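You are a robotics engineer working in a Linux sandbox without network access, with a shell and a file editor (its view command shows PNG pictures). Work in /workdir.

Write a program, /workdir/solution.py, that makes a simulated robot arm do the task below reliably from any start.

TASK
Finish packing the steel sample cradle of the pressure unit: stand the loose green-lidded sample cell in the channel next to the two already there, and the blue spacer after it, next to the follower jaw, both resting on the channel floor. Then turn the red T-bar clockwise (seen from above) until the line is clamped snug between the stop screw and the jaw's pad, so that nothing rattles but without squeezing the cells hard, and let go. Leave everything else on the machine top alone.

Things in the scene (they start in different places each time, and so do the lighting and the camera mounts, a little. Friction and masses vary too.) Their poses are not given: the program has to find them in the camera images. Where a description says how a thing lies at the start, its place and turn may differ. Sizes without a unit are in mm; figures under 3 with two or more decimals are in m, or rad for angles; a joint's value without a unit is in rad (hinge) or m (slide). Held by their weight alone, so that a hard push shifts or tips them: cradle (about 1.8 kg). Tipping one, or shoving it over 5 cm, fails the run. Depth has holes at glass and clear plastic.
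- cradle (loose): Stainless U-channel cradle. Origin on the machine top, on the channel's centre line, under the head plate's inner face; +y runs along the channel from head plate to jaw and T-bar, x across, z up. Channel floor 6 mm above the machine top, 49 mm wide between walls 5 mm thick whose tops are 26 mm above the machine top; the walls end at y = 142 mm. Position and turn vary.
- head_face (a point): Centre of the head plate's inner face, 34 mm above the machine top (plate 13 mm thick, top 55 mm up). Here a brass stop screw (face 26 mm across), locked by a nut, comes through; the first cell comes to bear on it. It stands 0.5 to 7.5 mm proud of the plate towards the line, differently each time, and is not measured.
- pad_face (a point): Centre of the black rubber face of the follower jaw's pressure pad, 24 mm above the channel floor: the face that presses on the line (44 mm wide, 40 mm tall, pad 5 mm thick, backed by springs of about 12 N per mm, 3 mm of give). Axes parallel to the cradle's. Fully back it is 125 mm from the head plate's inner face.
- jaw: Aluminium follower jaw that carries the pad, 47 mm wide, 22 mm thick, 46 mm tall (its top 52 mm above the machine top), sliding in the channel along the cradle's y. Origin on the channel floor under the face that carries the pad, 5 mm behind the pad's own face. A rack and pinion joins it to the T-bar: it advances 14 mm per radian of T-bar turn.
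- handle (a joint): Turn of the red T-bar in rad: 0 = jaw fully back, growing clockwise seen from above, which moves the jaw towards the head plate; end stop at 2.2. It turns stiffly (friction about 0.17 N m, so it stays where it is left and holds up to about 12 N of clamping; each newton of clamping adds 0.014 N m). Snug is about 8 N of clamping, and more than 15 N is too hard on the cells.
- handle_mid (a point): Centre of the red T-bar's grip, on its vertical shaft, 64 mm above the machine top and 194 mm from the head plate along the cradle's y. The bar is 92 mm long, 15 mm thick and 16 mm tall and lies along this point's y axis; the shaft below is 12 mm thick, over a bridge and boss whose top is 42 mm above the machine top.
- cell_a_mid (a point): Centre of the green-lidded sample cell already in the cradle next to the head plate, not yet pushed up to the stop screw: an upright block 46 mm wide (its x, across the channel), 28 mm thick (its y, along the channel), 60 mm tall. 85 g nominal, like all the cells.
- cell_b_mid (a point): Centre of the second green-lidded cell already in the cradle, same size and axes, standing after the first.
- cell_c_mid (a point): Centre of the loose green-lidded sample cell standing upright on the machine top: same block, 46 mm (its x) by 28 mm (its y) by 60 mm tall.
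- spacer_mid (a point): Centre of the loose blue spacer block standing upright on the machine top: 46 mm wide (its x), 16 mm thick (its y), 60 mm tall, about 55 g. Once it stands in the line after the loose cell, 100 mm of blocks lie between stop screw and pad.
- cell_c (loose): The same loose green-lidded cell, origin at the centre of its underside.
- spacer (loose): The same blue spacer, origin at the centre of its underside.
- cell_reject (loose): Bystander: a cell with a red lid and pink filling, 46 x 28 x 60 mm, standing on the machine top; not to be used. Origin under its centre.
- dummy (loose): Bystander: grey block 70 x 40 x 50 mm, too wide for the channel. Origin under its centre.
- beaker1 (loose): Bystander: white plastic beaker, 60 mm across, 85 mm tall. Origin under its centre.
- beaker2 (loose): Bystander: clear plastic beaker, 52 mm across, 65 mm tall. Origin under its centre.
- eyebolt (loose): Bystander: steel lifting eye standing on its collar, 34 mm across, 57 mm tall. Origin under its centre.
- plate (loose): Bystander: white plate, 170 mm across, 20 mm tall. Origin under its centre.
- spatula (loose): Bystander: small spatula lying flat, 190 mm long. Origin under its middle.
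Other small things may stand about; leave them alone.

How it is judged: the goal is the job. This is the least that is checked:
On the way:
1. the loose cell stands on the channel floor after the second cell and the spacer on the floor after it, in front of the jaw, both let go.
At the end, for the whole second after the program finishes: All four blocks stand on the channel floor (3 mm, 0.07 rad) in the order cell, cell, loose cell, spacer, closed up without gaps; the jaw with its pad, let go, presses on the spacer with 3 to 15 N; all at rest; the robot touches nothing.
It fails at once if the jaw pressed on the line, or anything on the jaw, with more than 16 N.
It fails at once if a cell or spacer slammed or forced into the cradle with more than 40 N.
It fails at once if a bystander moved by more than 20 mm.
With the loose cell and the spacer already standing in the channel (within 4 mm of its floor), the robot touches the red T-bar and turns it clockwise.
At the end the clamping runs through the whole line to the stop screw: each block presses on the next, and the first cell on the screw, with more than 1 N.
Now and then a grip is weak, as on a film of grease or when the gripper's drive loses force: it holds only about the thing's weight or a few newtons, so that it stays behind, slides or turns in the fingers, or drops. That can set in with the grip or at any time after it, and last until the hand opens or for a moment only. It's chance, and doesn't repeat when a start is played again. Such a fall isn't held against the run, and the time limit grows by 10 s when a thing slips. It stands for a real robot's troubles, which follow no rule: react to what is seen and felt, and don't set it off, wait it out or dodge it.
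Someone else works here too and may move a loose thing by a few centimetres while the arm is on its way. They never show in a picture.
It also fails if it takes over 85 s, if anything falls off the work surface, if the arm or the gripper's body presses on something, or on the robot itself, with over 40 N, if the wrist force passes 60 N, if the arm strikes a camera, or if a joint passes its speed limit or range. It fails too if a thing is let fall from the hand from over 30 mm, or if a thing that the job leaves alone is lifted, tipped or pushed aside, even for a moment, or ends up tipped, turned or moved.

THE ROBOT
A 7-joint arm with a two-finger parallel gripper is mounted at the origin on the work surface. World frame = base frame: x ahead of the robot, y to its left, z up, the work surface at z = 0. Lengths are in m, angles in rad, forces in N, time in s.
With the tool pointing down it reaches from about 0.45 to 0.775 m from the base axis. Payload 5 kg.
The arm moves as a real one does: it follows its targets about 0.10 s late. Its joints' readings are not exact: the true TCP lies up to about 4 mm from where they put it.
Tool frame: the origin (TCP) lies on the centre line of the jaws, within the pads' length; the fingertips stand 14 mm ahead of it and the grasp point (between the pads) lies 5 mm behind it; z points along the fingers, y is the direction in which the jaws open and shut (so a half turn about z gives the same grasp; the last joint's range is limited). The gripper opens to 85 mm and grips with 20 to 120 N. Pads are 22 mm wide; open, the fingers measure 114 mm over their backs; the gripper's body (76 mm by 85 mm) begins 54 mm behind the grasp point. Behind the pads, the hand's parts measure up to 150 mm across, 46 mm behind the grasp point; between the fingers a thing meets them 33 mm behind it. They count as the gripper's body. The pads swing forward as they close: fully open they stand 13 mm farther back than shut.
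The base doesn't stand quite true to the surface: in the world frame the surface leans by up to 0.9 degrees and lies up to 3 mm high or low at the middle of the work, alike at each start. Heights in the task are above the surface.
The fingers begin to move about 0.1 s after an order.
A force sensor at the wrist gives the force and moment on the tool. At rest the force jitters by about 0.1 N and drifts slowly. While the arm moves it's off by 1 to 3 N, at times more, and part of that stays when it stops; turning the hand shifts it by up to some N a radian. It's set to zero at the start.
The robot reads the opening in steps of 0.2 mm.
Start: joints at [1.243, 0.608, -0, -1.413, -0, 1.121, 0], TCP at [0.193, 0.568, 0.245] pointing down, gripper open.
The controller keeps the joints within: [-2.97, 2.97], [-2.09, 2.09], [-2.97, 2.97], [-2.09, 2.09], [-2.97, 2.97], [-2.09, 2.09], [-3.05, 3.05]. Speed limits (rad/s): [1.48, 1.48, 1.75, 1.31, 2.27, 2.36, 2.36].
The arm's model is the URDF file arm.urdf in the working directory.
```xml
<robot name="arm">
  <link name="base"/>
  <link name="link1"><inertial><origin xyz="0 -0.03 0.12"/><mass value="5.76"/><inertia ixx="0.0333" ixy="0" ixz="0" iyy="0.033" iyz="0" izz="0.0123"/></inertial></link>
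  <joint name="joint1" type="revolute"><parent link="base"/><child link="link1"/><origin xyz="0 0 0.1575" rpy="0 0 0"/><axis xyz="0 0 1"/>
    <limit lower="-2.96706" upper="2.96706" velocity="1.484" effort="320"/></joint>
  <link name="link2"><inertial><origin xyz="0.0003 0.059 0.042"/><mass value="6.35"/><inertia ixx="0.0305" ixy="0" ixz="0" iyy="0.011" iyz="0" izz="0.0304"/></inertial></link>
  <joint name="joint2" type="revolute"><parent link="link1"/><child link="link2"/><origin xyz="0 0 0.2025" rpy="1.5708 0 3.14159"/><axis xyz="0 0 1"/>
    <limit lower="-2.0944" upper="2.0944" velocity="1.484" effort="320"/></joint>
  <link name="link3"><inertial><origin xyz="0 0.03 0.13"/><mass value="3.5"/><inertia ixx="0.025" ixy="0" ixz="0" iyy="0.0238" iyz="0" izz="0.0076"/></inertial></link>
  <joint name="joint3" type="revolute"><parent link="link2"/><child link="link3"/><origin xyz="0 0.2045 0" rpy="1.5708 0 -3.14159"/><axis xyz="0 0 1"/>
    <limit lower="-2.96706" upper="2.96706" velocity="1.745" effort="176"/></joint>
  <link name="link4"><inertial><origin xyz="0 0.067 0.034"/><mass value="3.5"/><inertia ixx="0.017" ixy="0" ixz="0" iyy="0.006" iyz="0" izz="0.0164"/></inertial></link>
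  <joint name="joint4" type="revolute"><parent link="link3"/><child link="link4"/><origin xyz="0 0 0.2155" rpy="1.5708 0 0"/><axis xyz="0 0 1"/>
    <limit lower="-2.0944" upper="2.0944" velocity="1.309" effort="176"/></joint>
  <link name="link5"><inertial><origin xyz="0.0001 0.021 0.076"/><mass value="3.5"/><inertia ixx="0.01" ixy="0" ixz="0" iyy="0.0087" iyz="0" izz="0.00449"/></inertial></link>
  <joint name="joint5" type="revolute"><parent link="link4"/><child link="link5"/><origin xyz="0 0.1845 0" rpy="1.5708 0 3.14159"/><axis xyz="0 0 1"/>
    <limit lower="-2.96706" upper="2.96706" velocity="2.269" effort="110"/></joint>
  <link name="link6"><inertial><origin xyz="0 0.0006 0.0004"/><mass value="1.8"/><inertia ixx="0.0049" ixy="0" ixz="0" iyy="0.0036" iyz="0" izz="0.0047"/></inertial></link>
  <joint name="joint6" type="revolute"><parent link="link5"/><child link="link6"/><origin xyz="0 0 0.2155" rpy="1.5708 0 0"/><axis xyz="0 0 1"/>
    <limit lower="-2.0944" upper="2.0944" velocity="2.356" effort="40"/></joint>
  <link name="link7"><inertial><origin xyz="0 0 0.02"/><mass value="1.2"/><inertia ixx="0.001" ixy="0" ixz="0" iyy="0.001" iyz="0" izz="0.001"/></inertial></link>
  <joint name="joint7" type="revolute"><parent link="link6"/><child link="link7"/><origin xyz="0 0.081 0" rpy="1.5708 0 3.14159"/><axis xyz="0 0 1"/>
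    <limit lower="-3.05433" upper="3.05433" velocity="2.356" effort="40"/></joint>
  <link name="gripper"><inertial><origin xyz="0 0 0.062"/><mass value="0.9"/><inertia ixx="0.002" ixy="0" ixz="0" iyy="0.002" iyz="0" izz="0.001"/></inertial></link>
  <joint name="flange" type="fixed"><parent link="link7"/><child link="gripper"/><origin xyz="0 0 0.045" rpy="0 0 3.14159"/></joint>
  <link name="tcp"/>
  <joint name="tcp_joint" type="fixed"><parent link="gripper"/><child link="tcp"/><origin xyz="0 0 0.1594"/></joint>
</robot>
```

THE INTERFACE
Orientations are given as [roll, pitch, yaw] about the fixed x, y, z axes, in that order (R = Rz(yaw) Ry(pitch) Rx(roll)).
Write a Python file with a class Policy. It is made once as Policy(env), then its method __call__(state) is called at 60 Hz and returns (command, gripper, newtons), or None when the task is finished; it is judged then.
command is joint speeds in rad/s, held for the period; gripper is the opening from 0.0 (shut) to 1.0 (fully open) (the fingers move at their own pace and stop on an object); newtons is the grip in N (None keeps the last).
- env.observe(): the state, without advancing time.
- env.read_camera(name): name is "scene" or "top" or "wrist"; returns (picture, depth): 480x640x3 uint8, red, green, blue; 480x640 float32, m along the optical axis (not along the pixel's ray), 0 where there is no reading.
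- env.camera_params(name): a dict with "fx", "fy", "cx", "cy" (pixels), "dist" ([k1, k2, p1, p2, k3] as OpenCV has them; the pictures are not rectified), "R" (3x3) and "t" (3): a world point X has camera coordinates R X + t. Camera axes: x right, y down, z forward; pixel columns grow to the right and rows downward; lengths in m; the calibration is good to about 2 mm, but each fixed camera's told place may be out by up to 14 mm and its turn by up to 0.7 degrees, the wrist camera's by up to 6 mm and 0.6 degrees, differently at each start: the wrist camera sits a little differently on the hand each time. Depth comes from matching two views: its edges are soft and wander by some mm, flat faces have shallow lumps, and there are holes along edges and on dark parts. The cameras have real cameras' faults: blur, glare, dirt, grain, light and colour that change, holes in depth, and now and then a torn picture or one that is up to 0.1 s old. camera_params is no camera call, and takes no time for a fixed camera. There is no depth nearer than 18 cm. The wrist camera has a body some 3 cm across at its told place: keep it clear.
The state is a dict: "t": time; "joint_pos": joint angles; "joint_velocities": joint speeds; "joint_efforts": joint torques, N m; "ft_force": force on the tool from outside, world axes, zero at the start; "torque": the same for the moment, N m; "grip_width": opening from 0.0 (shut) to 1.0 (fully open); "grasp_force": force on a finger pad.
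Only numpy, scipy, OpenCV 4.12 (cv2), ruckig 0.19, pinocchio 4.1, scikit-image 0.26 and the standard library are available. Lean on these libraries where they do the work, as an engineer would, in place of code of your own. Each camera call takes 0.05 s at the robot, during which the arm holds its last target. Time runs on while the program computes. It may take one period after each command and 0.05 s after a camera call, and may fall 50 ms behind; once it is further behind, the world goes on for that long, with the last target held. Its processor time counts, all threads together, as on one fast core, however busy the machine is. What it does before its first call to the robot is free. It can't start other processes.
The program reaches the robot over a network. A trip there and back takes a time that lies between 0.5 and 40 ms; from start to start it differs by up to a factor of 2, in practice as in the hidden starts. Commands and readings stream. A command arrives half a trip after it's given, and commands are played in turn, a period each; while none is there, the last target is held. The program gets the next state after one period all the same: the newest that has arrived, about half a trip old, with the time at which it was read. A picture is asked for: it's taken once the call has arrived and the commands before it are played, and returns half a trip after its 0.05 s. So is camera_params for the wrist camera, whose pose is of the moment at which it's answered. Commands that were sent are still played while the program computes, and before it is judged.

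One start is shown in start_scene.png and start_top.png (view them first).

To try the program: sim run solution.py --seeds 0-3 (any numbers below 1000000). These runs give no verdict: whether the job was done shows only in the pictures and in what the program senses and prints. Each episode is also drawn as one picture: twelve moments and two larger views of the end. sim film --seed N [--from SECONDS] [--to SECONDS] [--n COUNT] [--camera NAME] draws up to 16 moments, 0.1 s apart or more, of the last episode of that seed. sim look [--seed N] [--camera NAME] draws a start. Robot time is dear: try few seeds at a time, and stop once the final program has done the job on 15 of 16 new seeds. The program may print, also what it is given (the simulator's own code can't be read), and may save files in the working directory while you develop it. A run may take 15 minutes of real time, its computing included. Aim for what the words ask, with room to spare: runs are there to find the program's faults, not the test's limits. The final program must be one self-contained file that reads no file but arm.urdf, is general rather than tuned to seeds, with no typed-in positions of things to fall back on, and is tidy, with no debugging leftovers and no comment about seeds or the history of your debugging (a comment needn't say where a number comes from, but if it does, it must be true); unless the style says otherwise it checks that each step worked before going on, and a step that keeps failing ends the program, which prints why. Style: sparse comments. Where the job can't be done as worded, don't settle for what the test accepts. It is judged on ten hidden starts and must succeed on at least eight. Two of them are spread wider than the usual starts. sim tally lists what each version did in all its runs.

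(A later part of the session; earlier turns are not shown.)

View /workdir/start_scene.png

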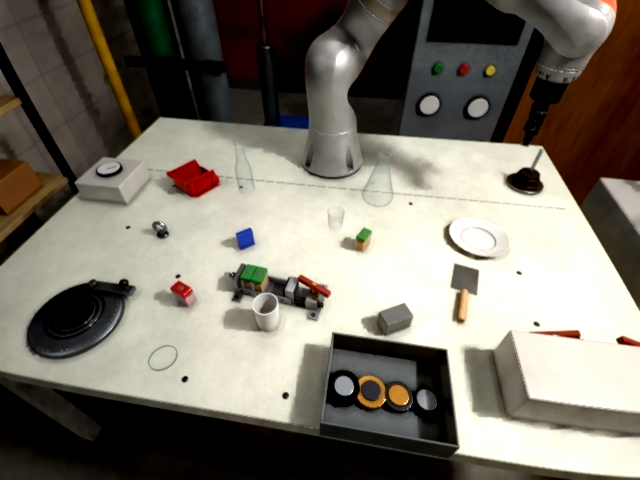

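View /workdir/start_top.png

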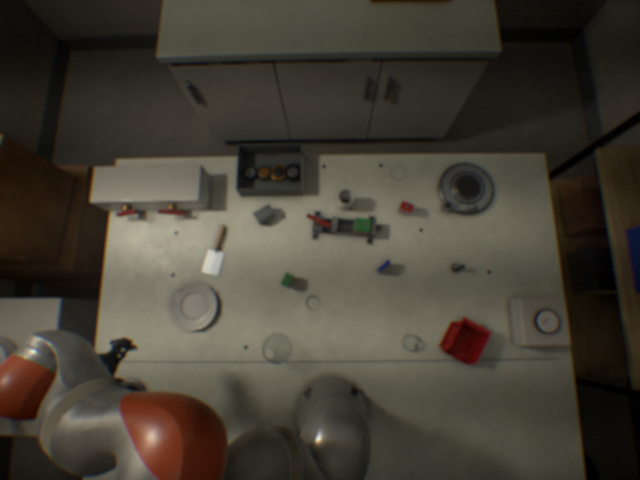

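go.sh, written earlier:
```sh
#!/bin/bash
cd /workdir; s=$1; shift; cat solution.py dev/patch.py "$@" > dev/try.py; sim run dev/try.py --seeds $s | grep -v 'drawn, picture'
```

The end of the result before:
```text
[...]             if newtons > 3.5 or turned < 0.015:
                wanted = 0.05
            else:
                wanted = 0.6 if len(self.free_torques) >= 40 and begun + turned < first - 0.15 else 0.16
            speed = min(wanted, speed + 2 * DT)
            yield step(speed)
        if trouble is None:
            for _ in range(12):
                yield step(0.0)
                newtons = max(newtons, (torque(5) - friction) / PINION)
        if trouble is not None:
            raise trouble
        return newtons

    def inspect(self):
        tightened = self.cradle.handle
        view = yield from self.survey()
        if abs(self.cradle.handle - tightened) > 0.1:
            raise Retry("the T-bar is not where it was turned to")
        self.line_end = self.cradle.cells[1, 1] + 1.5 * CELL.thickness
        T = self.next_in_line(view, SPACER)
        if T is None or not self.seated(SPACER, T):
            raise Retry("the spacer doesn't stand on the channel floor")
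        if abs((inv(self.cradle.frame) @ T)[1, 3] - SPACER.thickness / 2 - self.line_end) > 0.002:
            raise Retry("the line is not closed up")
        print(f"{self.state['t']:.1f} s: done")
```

```bash
cd /workdir; PYTHONPATH=dev python3 - <<'E'
from ed import *
between("    def clamp(self):","        yield from self.fingers(0.035)",'''    def find_bar(self):
        """Looks at the T-bar from above; returns the grip on it that leaves the last joint room to turn."""
        cradle = self.cradle
        cap = cradle.frame @ pose(0, BAR_Y, BAR_TOP + CAP_RISE)
        options = [cap @ spin(side - cradle.handle) @ DOWN for side in (np.pi / 2, -np.pi / 2)]
        tool = min(filter(self.arm.reaches, options), default=None,
                   key=lambda T: abs(self.arm.solve(T)[6] + (CLOSED_BY - cradle.handle) / 2))
        if tool is None:
            raise Failure("the T-bar is out of reach")
        self.opening = STROKE
        yield from self.travel(tool @ pose(z=-STAND_OFF) @ self.vantage())
        try:
            shaft, angle = measure_bar((yield from self.look()), cradle.frame)
            if norm(shaft - cap[:3, 3]) > 0.006:
                raise Retry("the cradle has been moved")
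        except Retry:
            self.poor_views += 1
            yield from self.survey()
            raise
        turn = wrap(heading(tool[:, 0]) - angle, np.pi)
        cradle.handle += turn
        return pose(*(shaft - cap[:3, 3])) @ tool @ spin(turn) @ pose(z=CAP_RISE + 0.004)

    def clamp(self):
        tool = yield from self.find_bar()
''')
rep("self.tighten(zero, first, last)","self.tighten(zero)")
rep("N at {cradle.handle:.2f} rad","N at {self.cradle.handle:.2f} rad")
between("    def tighten(self","        cradle = self.cradle\n        start, begun",'''    def tighten(self, zero):
        """Turns until the torque exceeds the bar's own friction, measured on the way, by the snug force's share."""
''')
rep("cradle.handle < first - 0.05","cradle.handle < OPEN_UNTIL - 0.05")
rep("cradle.handle > last + 0.2","cradle.handle > CLOSED_BY + 0.2")
rep("cradle.handle > first - 0.1","cradle.handle > OPEN_UNTIL - 0.1")
rep("turned < first - 0.15","turned < OPEN_UNTIL - 0.15")
rep("PINION = 0.014\n","PINION = 0.014\n# The handle's turns between which the line closes up, depending on the stop screw.\nOPEN_UNTIL, CLOSED_BY = ((PAD_BACK_Y - LINE_LENGTH - screw) / PINION for screw in (SCREW_MAX, SCREW_MIN))\n")
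rep('''        if trouble is None:
            for _ in range(12):
                yield step(0.0)
                newtons = max(newtons, (torque(5) - friction) / PINION)
        if trouble is not None:
            raise trouble
''','''        for _ in range(12):
            yield step(0.0)
            newtons = max(newtons, (torque(5) - friction) / PINION)
''')
rep("        trouble = None\n        while trouble is None:","        while True:")
rep('trouble = Retry("the grip on the T','raise Retry("the grip on the T')
rep('trouble = Failure(','raise Failure(')
rep('trouble = Retry("the T-bar binds','raise Retry("the T-bar binds')
rep('''        return (abs(x) < 0.004 and self.line_end < y < self.cradle.pad_y and''','''        last_y = self.cradle.pad_y - (CELL.thickness / 2 + SPACER.thickness + 0.002 if block is CELL else 0)
        return (abs(x) < 0.004 and self.line_end < y < last_y and''')
rep("        if not self.holds(grasp) or self.weak_grip:","        if abs(self.width - grasp.width) > 0.004 or self.weak_grip:")
rep("return abs(self.width - grasp.width) < 0.004","return self.width > grasp.width - 0.004 and self.opening == 0")
rep('''        drop += slide
        fastest = 0.014 if slide or self.weak_grip else 0.06

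''','''        yield from self.seat(block, y, held[0, 3], drop + slide, 0.014 if slide or self.weak_grip else 0.06)

    def seat(self, block, y, offset, drop, fastest):
        """Feels the block down to the floor; its underside's centre is `offset` before and `drop` below the TCP."""
        cradle, x = self.cradle, 0.0
''')
rep("x, y = 0.0, self.line_end + min","y = self.line_end + min")
rep("+ 0.0007 + held[0, 3])","+ 0.0007 + offset)")
rep('''caught {1000 * (bottom - FLOOR_Z):.0f} mm above the floor")''','''caught {1000 * (bottom - FLOOR_Z):.0f} mm up")''')
rep('''                tips = apply(inv(table) @ tool, np.array([(x, 0, FINGERTIP) for x in (-PAD_HALF_WIDTH, PAD_HALF_WIDTH)]))
                tool = pose(z=max(0.0, 0.003 - tips[:, 2].min())) @ tool''','''                tool = pose(z=max(0.0, 0.003 - apply(inv(table) @ tool, tips)[:, 2].min())) @ tool''')
rep("        for (pitch, turn), across, deep","        tips = np.array([(x, 0, FINGERTIP) for x in (-PAD_HALF_WIDTH, PAD_HALF_WIDTH)])\n        for (pitch, turn), across, deep")
rep('''        spots = ground[::4, ::4][((room > (0.11 if lying else 0.085)) & (np.abs(np.hypot(x, y) - 0.6) < 0.11))[::4, ::4]]''','''        usable = (room > (0.11 if lying else 0.085)) & (np.abs(np.hypot(x, y) - 0.6) < 0.11)
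        spots = ground[::4, ::4][usable[::4, ::4]]''')
rep('''            fine = [(a - c) / (2 * (a - 2 * b + c) - 1e-9) for a, b, c in (score[i, j - 1:j + 2], score[i - 1:i + 2, j])]''','''            around = score[i, j - 1:j + 2], score[i - 1:i + 2, j]
            fine = [(a - c) / (2 * (a - 2 * b + c) - 1e-9) for a, b, c in around]''')
rep("    half = CELL.thickness / 2\n","    half, front, back = CELL.thickness / 2, front - 0.0006, back + 0.0006\n")
save()
E
cat > dev/mv.py <<'E'
_Q=Policy
class Policy(_Q):
    b=False
    def insert(s,*a):
        s.cradle.frame=s.cradle.frame@pose(.018,-.02)@spin(.08);print('  INJECT cradle belief')
        yield from super().insert(*a)
    def find_bar(s):
        if not s.b:s.b=True;s.cradle.frame=s.cradle.frame@pose(-.01,.02)@spin(.08);print('  INJECT cradle belief')
        return (yield from super().find_bar())
E
dev/go.sh 13-14 dev/mv.py
```

```text
seed 13: ran (70.59 s)
  peaks (forces smoothed over 0.04 s; joint_speed as a share of its limit): {'wrist_N': 10.57, 'joint_speed': 0.8}; upsets: ['cell_c was moved 32 mm at 1.1 s']
  printed:
    id 044317
      cradle [568.17  37.44   5.37] yaw 1.4027 [-0.37 23.01  0.42 51.86] h 0.567
      cradle [560.84  36.16   6.44] yaw 1.4021 [-0.75 23.04  0.07 51.85] h 0.561
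      mount [ 0.4 -1.9  0. ] [ 0.29 -0.27  0.02] t 4.4
      5.9 cell [-116.47   22.48   29.04] up [ 0. -0.  1.] yaw -0.662
      INJECT cradle belief
      reg [ 0.  0. -0.]
      cradle [563.78  36.9    5.98] yaw 1.4009 [-0.39 23.1   0.39 51.84] h 0.561
      reg [0. 0. 0.]
      cradle [564.3   36.85   6.14] yaw 1.4017 [-0.48 22.97  0.4  51.03] h 0.564
      27.5 cell [ 0.13 78.79 35.76] up [-0.  0.  1.] yaw -0.007
    27.5 s: the cell stands in the channel
      29.2 spacer [-119.71 -280.81   27.81] up [ 0. -0.  1.] yaw 1.224
      INJECT cradle belief
      reg [-0.  0.  0.]
      cradle [563.76  36.88   5.96] yaw 1.4007 [-0.43 23.09  0.43 51.18] h 0.566
      reg [0. 0. 0.]
      cradle [564.32  36.83   6.19] yaw 1.4010 [-0.51 23.14  0.34 51.22] h 0.553
      50.1 spacer [ -0.44 103.68  35.61] up [-0.  0.  1.] yaw 0.002
    50.1 s: the spacer stands in the channel
      INJECT cradle belief
      cradle [564.53  37.1    6.27] yaw 1.4021 [-0.65 22.94  0.22 51.01] h 0.568
    55.5 s, clamping: the cradle has been moved
    66.1 s: clamped with about 8.4 N at 1.43 rad
      cradle [564.54  36.81   6.23] yaw 1.4021 [-0.61 20.58  0.29 48.43] h 1.452
      69.1 spacer [-0.61 98.15 35.62] up [-0.  0.  1.] yaw 0.001
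    69.1 s: done
      force>8: ['10.9s 14N', '25.6s 9N', '33.7s 18N', '61.4s 18N', '66.2s 9N'] friction 0.176
seed 14: ran (80.03 s, 0.07 s of it while the program computed)
  peaks (forces smoothed over 0.04 s; joint_speed as a share of its limit): {'wrist_N': 9.8, 'joint_speed': 0.8}
  printed:
    id 059128
      cradle [632.89 -95.29   2.2 ] yaw 1.8210 [ 0.27 22.8   0.07 51.49] h 0.525
      cradle [631.75 -91.66   2.55] yaw 1.8219 [-0.07 23.04 -0.23 51.65] h 0.527
      mount [ 2.36 -1.59  0.  ] [-0.25 -0.07  0.01] t 4.7
      6.0 cell [-194.37  -27.13   28.47] up [ 0. -0.  1.] yaw -1.223
      INJECT cradle belief
      11.7 slide 0.0 w 45.6 F 13
    14.0 s, packing the cell: the grip on the cell doesn't hold
      15.4 cell [-212.04    9.54   28.45] up [ 0. -0.  1.] yaw -1.312
      INJECT cradle belief
      reg [-0. -0.  0.]
      cradle [631.59 -93.42   2.14] yaw 1.8204 [ 0.17 22.88 -0.17 51.56] h 0.530
      reg [ 0.47 -0.25  0.14]
      cradle [632.35 -93.44   2.46] yaw 1.8216 [-0.   22.99 -0.25 51.24] h 0.523
      37.0 cell [ 0.21 78.58 35.69] up [-0.  0.  1.] yaw -0.001
    37.0 s: the cell stands in the channel
      38.7 spacer [-128.48  475.55   30.74] up [-0. -0.  1.] yaw 0.786
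      INJECT cradle belief
      reg [0. 0. 0.]
      cradle [631.61 -93.46   2.15] yaw 1.8206 [ 0.22 22.88 -0.16 51.25] h 0.534
      reg [ 0.64 -0.08  0.23]
      cradle [632.36 -93.45   2.46] yaw 1.8217 [-0.03 22.96 -0.27 51.29] h 0.542
      59.2 spacer [ -0.1  103.9   35.64] up [-0.  0.  1.] yaw -0.012
    59.2 s: the spacer stands in the channel
      INJECT cradle belief
      cradle [632.34 -93.21   2.43] yaw 1.8209 [-0.17 22.93 -0.38 51.14] h 0.526
    64.6 s, clamping: the cradle has been moved
    75.6 s: clamped with about 8.2 N at 1.46 rad
      cradle [632.49 -93.33   2.5 ] yaw 1.8224 [-0.18 20.14 -0.33 47.98] h 1.458
      78.5 spacer [-0.37 97.66 35.73] up [0. 0. 1.] yaw -0.000
    78.5 s: done
      force>8: ['10.9s 10N', '20.3s 9N', '42.8s 16N', '57.3s 8N', '70.6s 16N', '75.7s 11N'] friction 0.176
2 run
```

```bash
cd /workdir; sim run solution.py --seeds 1000-1007
```

```text
seed 1000: ran (57.28 s)
  peaks (forces smoothed over 0.04 s; joint_speed as a share of its limit): {'wrist_N': 7.77, 'joint_speed': 0.8}; upsets: ['cell_c was moved 30 mm at 0.6 s']
  printed:
    23.6 s: the cell stands in the channel
    42.4 s: the spacer stands in the channel
    52.8 s: clamped with about 8.3 N at 1.38 rad
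    55.8 s: done
seed 1001: ran (55.97 s, 0.05 s of it while the program computed)
  peaks (forces smoothed over 0.04 s; joint_speed as a share of its limit): {'wrist_N': 9.64, 'joint_speed': 0.8}; upsets: ['cell_c was moved 31 mm at 5.4 s']
  printed:
    22.8 s: the cell stands in the channel
    41.0 s: the spacer stands in the channel
    51.8 s: clamped with about 8.1 N at 1.41 rad
    54.5 s: done
seed 1002: ran (56.83 s, 0.05 s of it while the program computed)
  peaks (forces smoothed over 0.04 s; joint_speed as a share of its limit): {'wrist_N': 11.47, 'joint_speed': 0.8}
  printed:
    23.8 s: the cell stands in the channel
    41.5 s: the spacer stands in the channel
    52.6 s: clamped with about 7.9 N at 1.45 rad
    55.3 s: done
seed 1003: ran (58.06 s, 0.05 s of it while the program computed)
  peaks (forces smoothed over 0.04 s; joint_speed as a share of its limit): {'wrist_N': 10.23, 'joint_speed': 0.8}; upsets: ['cell_c was moved 34 mm at 5.3 s']
  printed:
    23.1 s: the cell stands in the channel
    40.9 s: the spacer stands in the channel
    54.0 s: clamped with about 7.6 N at 1.78 rad
    56.6 s: done
seed 1004: ran (56.88 s)
  peaks (forces smoothed over 0.04 s; joint_speed as a share of its limit): {'wrist_N': 11.96, 'joint_speed': 0.8}; upsets: ['cell_c was moved 32 mm at 5.1 s']
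  printed:
    23.5 s: the cell stands in the channel
    41.4 s: the spacer stands in the channel
    52.7 s: clamped with about 8.1 N at 1.52 rad
    55.4 s: done
seed 1005: ran (57.64 s)
  peaks (forces smoothed over 0.04 s; joint_speed as a share of its limit): {'wrist_N': 11.28, 'joint_speed': 0.8}
  printed:
    23.4 s: the cell stands in the channel
    40.9 s: the spacer stands in the channel
    53.6 s: clamped with about 8.2 N at 1.70 rad
    56.1 s: done
seed 1006: ran (61.79 s)
  peaks (forces smoothed over 0.04 s; joint_speed as a share of its limit): {'wrist_N': 9.24, 'joint_speed': 0.8}; upsets: ['cell_c was moved 27 mm at 0.8 s']
  printed:
    26.4 s: the cell stands in the channel
    45.5 s: the spacer stands in the channel
    57.9 s: clamped with about 8.1 N at 1.61 rad
    60.3 s: done
seed 1007: ran (57.19 s, 0.05 s of it while the program computed)
  peaks (forces smoothed over 0.04 s; joint_speed as a share of its limit): {'wrist_N': 7.31, 'joint_speed': 0.8}; upsets: ['cell_c was moved 19 mm at 5.0 s']
  printed:
    23.0 s: the cell stands in the channel
    41.1 s: the spacer stands in the channel
    53.1 s: clamped with about 7.7 N at 1.59 rad
    55.7 s: done
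seed 1000 drawn, picture: /workdir/pics/film_57_1000.png
seed 1001 drawn, picture: /workdir/pics/film_57_1001.png
seed 1002 drawn, picture: /workdir/pics/film_57_1002.png
seed 1003 drawn, picture: /workdir/pics/film_57_1003.png
seed 1004 drawn, picture: /workdir/pics/film_57_1004.png
seed 1005 drawn, picture: /workdir/pics/film_57_1005.png
seed 1006 drawn, picture: /workdir/pics/film_57_1006.png
seed 1007 drawn, picture: /workdir/pics/film_57_1007.png
8 run
```

View /workdir/pics/film_57_1006.png

```bash
cd /workdir; sim run solution.py --seeds 1008-1015
```

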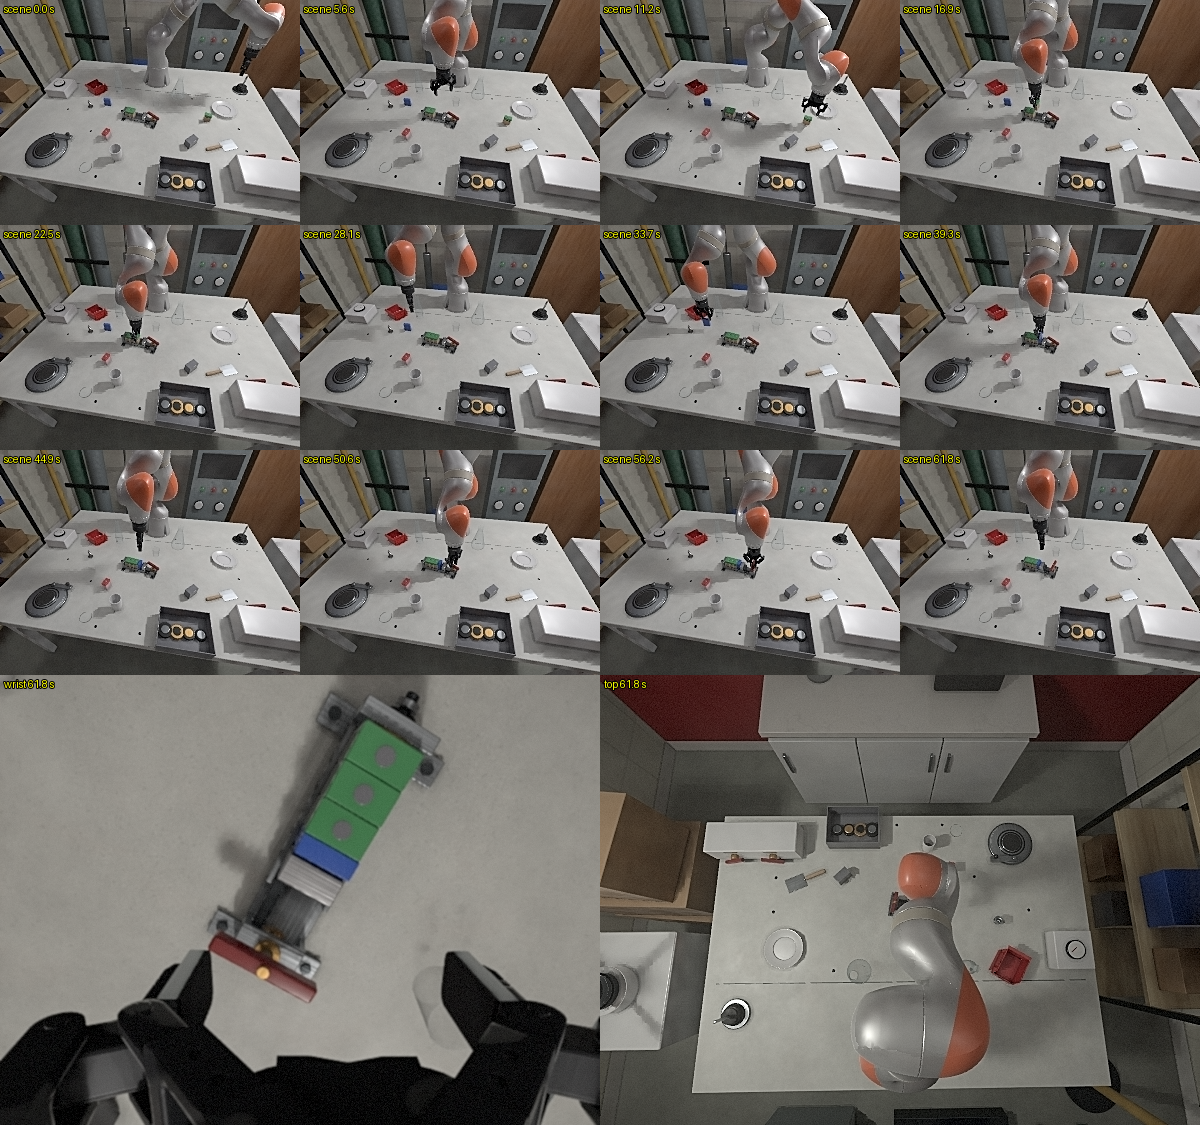

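```text
seed 1008: ran (57.08 s, 0.05 s of it while the program computed)
  peaks (forces smoothed over 0.04 s; joint_speed as a share of its limit): {'wrist_N': 9.74, 'joint_speed': 0.8}; upsets: ['cell_c was moved 19 mm at 5.0 s']
  printed:
    23.4 s: the cell stands in the channel
    41.5 s: the spacer stands in the channel
    52.9 s: clamped with about 7.8 N at 1.58 rad
    55.6 s: done
seed 1009: ran (56.97 s, 0.06 s of it while the program computed)
  peaks (forces smoothed over 0.04 s; joint_speed as a share of its limit): {'wrist_N': 10.35, 'joint_speed': 0.8}; upsets: ['cell_c was moved 32 mm at 5.5 s']
  printed:
    23.6 s: the cell stands in the channel
    40.8 s: the spacer stands in the channel
    52.9 s: clamped with about 8.1 N at 1.69 rad
    55.5 s: done
seed 1010: ran (55.02 s, 0.06 s of it while the program computed)
  peaks (forces smoothed over 0.04 s; joint_speed as a share of its limit): {'wrist_N': 10.22, 'joint_speed': 0.8}
  printed:
    22.0 s: the cell stands in the channel
    39.8 s: the spacer stands in the channel
    50.8 s: clamped with about 8.3 N at 1.50 rad
    53.5 s: done
seed 1011: ran (65.43 s, 0.06 s of it while the program computed)
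  peaks (forces smoothed over 0.04 s; joint_speed as a share of its limit): {'wrist_N': 10.87, 'joint_speed': 0.8}; upsets: ['cell_c was moved 32 mm at 5.2 s']
  printed:
    11.9 s, packing the cell: the grip on the cell is poor
    31.2 s: the cell stands in the channel
    49.0 s: the spacer stands in the channel
    61.3 s: clamped with about 8.3 N at 1.59 rad
    63.9 s: done
seed 1012: ran (62.72 s, 0.05 s of it while the program computed)
  peaks (forces smoothed over 0.04 s; joint_speed as a share of its limit): {'wrist_N': 8.41, 'joint_speed': 0.8}
  printed:
    4.6 s, finding the cradle: the two views of the cradle disagree
    28.0 s: the cell stands in the channel
    46.0 s: the spacer stands in the channel
    58.7 s: clamped with about 7.8 N at 1.76 rad
    61.2 s: done
seed 1013: ran (56.33 s, 0.07 s of it while the program computed)
  peaks (forces smoothed over 0.04 s; joint_speed as a share of its limit): {'wrist_N': 10.43, 'joint_speed': 0.8}; upsets: ['cell_c was moved 30 mm at 5.3 s']
  printed:
    22.8 s: the cell stands in the channel
    41.0 s: the spacer stands in the channel
    52.2 s: clamped with about 8.0 N at 1.51 rad
    54.8 s: done
seed 1014: ran (55.98 s, 0.05 s of it while the program computed)
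  peaks (forces smoothed over 0.04 s; joint_speed as a share of its limit): {'wrist_N': 13.4, 'joint_speed': 0.8}
  printed:
    23.5 s: the cell stands in the channel
    40.0 s: the spacer stands in the channel
    51.9 s: clamped with about 7.6 N at 1.55 rad
    54.5 s: done
seed 1015: ran (76.79 s, 0.06 s of it while the program computed)
  peaks (forces smoothed over 0.04 s; joint_speed as a share of its limit): {'wrist_N': 10.52, 'joint_speed': 0.8}; upsets: ['cell_c was moved 29 mm at 5.3 s']
  printed:
    23.9 s: the cell stands in the channel
    33.4 s, packing the spacer: the grip on the spacer doesn't hold
    42.8 s, packing the spacer: the grip on the spacer doesn't hold
    61.1 s: the spacer stands in the channel
    72.6 s: clamped with about 8.4 N at 1.53 rad
    75.3 s: done
seed 1008 drawn, picture: /workdir/pics/film_65_1008.png
seed 1009 drawn, picture: /workdir/pics/film_65_1009.png
seed 1010 drawn, picture: /workdir/pics/film_65_1010.png
seed 1011 drawn, picture: /workdir/pics/film_65_1011.png
seed 1012 drawn, picture: /workdir/pics/film_65_1012.png
seed 1013 drawn, picture: /workdir/pics/film_65_1013.png
seed 1014 drawn, picture: /workdir/pics/film_65_1014.png
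seed 1015 drawn, picture: /workdir/pics/film_65_1015.png
8 run
```

```bash
cd /workdir; python3 - <<'E'
import cv2,glob,numpy as np
A=[];B=[]
for s in range(1000,1016):
    im=cv2.imread(glob.glob(f'pics/film_*_{s}.png')[0])
    a=im[675:1075,130:530].copy();cv2.putText(a,str(s),(5,20),0,.6,(255,0,255),2);A.append(a)
    f,l=im[:225,:300],im[450:675,900:1200]
    g=lambda x:cv2.cvtColor(x,cv2.COLOR_BGR2GRAY)
    B.append(cv2.resize(np.dstack([g(l),g(l),g(f)])[60:200,20:290],None,fx=1.7,fy=1.7,interpolation=cv2.INTER_CUBIC))
for n,T in(('a',A),('b',B)):cv2.imwrite(f'pics/{n}.png',np.vstack([np.hstack(T[i:i+4]) for i in range(0,16,4)]))
E
sim tally | tail -25; grep -n '#\|open(' solution.py
```

View /workdir/pics/a.png

View /workdir/pics/b.png

```text
version 1, dev/grab.py: 8 runs, on seeds 0-7; peak wrist force 0 N, highest fall 0 mm, largest shift of a thing to be left alone 0 mm
version 2, dev/look.py: 4 runs, on seeds 0-3; peak wrist force 5 N, highest fall 0 mm, largest shift of a thing to be left alone 0 mm
version 3, dev/try.py: 2 runs, on seeds 0-1; peak wrist force 9 N, highest fall 0 mm, largest shift of a thing to be left alone 0 mm
version 4, dev/try.py: 4 runs, on seeds 1-4; peak wrist force 32 N, highest fall 1 mm, largest shift of a thing to be left alone 0 mm
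version 5, dev/try.py: 4 runs, on seeds 1-4; peak wrist force 21 N, highest fall 0 mm, largest shift of a thing to be left alone 0 mm
version 6, dev/try.py: 8 runs, on seeds 5-12; peak wrist force 25 N, highest fall 0 mm, largest shift of a thing to be left alone 0 mm
version 7, dev/try.py: 6 runs, on seeds 5-10; peak wrist force 13 N, highest fall 98 mm, largest shift of a thing to be left alone 0 mm
version 8, dev/try.py: 6 runs, on seeds 5-10; peak wrist force 11 N, highest fall 98 mm, largest shift of a thing to be left alone 0 mm
version 9, dev/try.py: 3 runs, on seeds 5,7,10; peak wrist force 17 N, highest fall 96 mm, largest shift of a thing to be left alone 0 mm
version 10, dev/try.py: 2 runs, on seeds 11-12; peak wrist force 14 N, highest fall 38 mm, largest shift of a thing to be left alone 0 mm
version 11, dev/try.py: 2 runs, on seeds 13-14; peak wrist force 11 N, highest fall 0 mm, largest shift of a thing to be left alone 0 mm
version 12, solution.py as it stands: 16 runs, on seeds 1000-1015; peak wrist force 13 N, highest fall 0 mm, largest shift of a thing to be left alone 0 mm
33:# The handle's turns between which the line closes up, depending on the stop screw.
51:# ---- Geometry
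167:# ---- Things and their marks
188:    # Where a colour ends on the held block: (colour, way towards the camera, depth below the top, outward sense).
198:# The pads are wider than the spacer: they grip it high and overhang only towards the jaw, which is lower.
207:    # The block's pose over a spot on the machine top when it is put down from this grasp.
209:    # Whether it can go straight into the channel.
229:# ---- Vision
368:    # Glare can bleach the bar, so its colour only says where to take the outline from depth.
412:    # The cells have play in the channel; the head plate has none, but is seen less sharply.
490:# ---- Motion
595:# ---- The job
895:        # A light grip lets the block slide rather than be forced in.
920:            # Close the cells up as far as the longest stop screw allows, to make room for the spacer.
985:                # A lying block is laid across the arm's reach, where the tilted hand can get at it.
1054:            # Yield to side loads, so that the hand turns about the shaft and doesn't drag the cradle.
```

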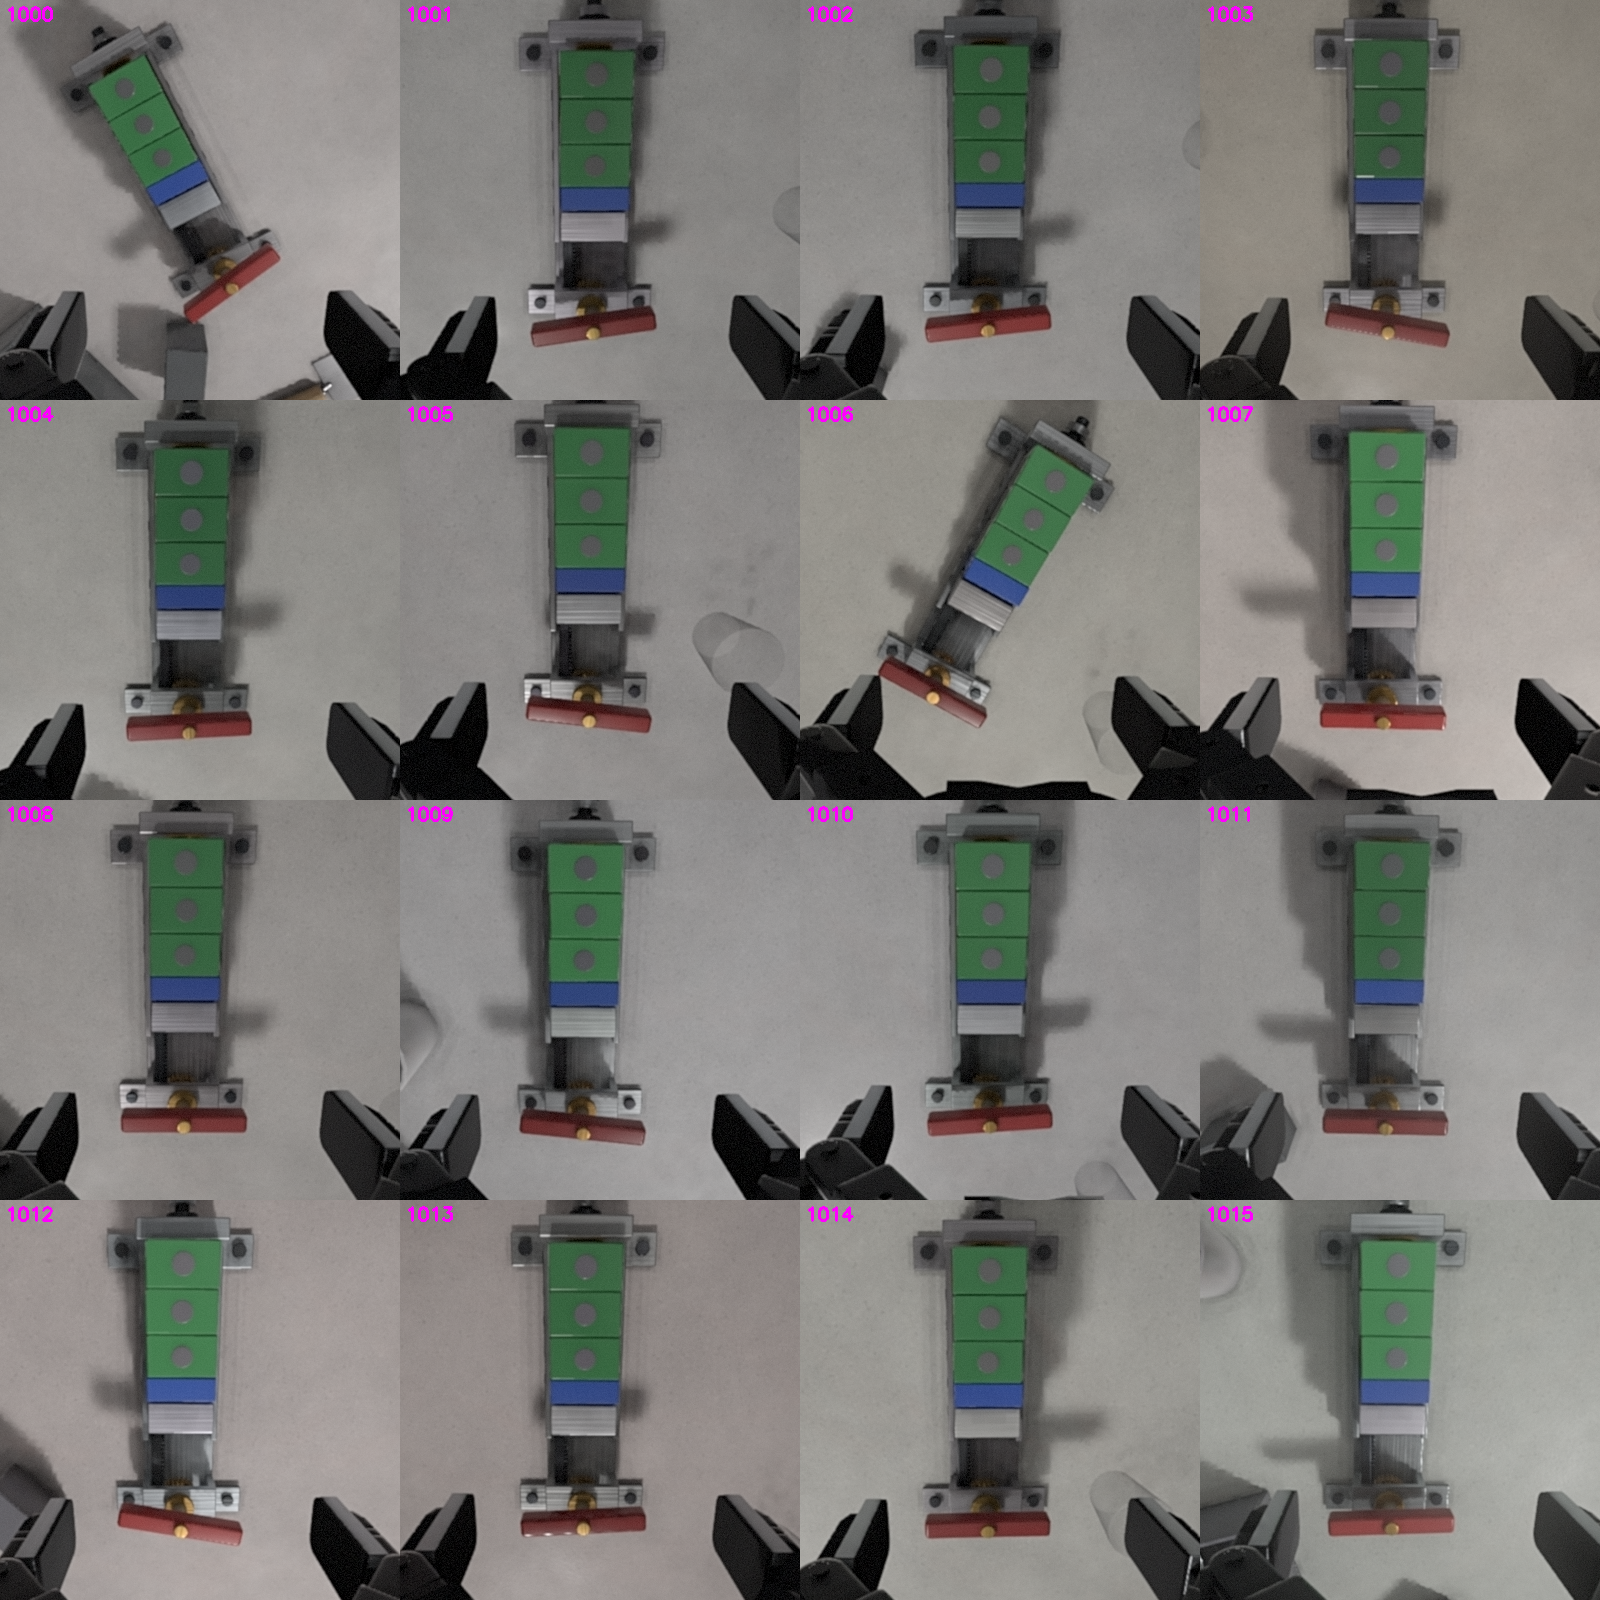

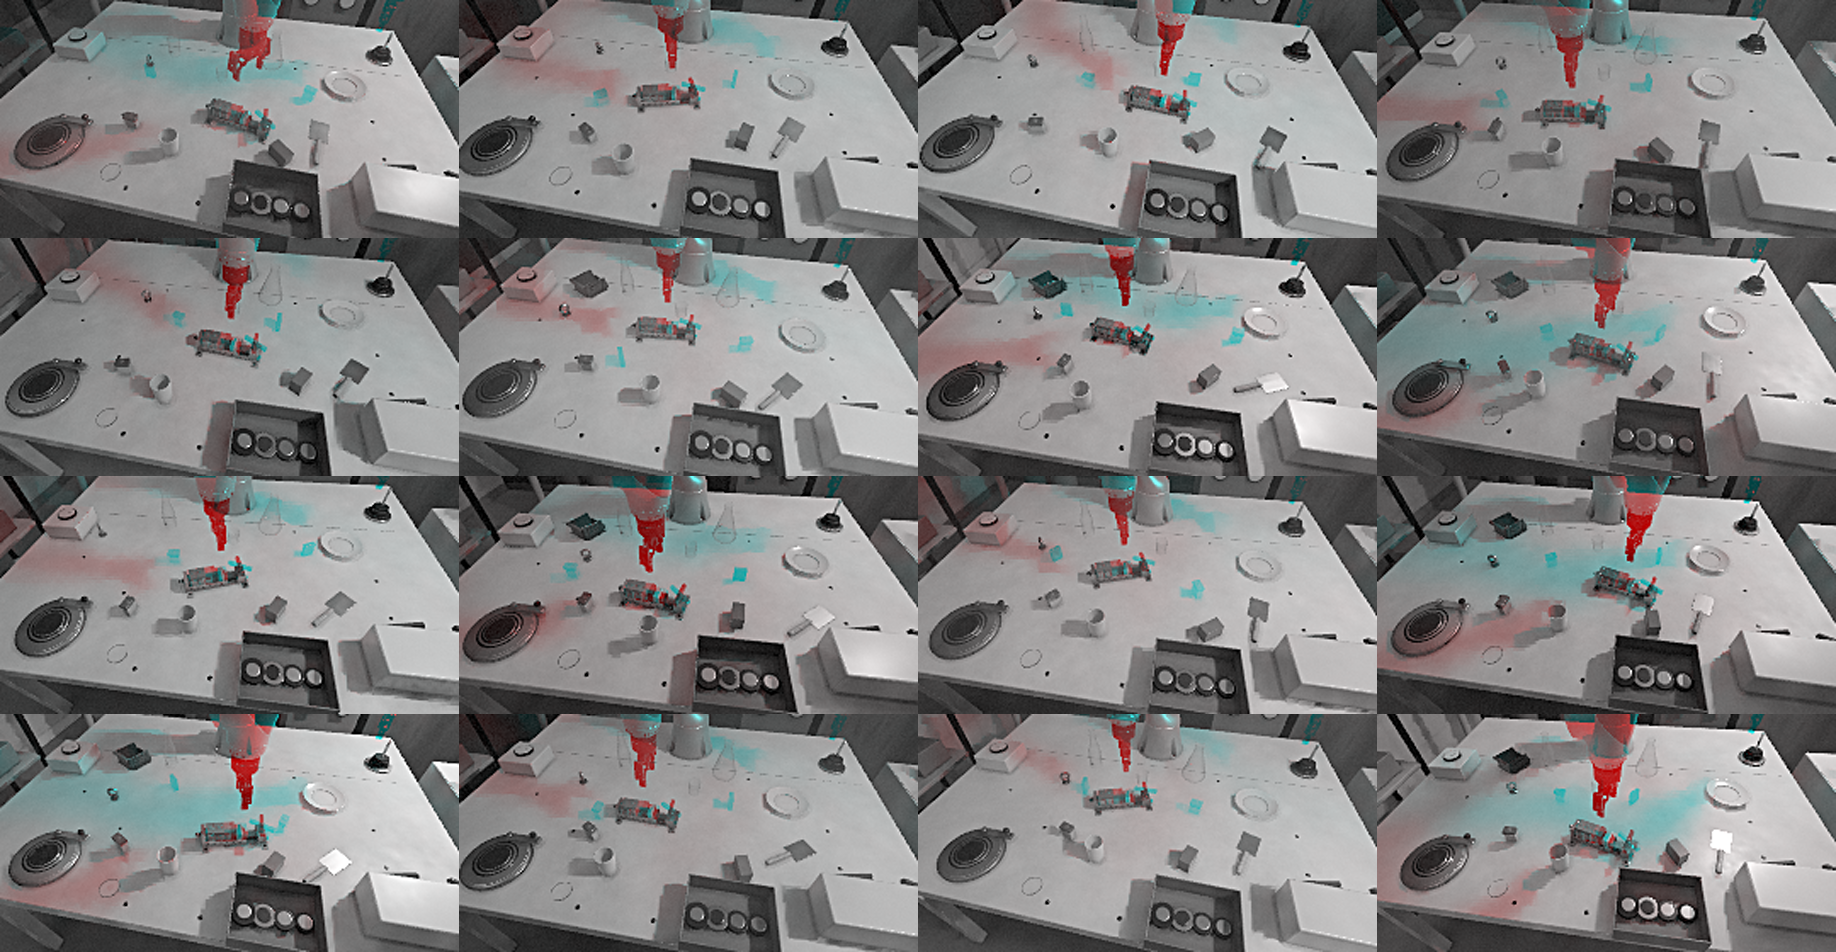

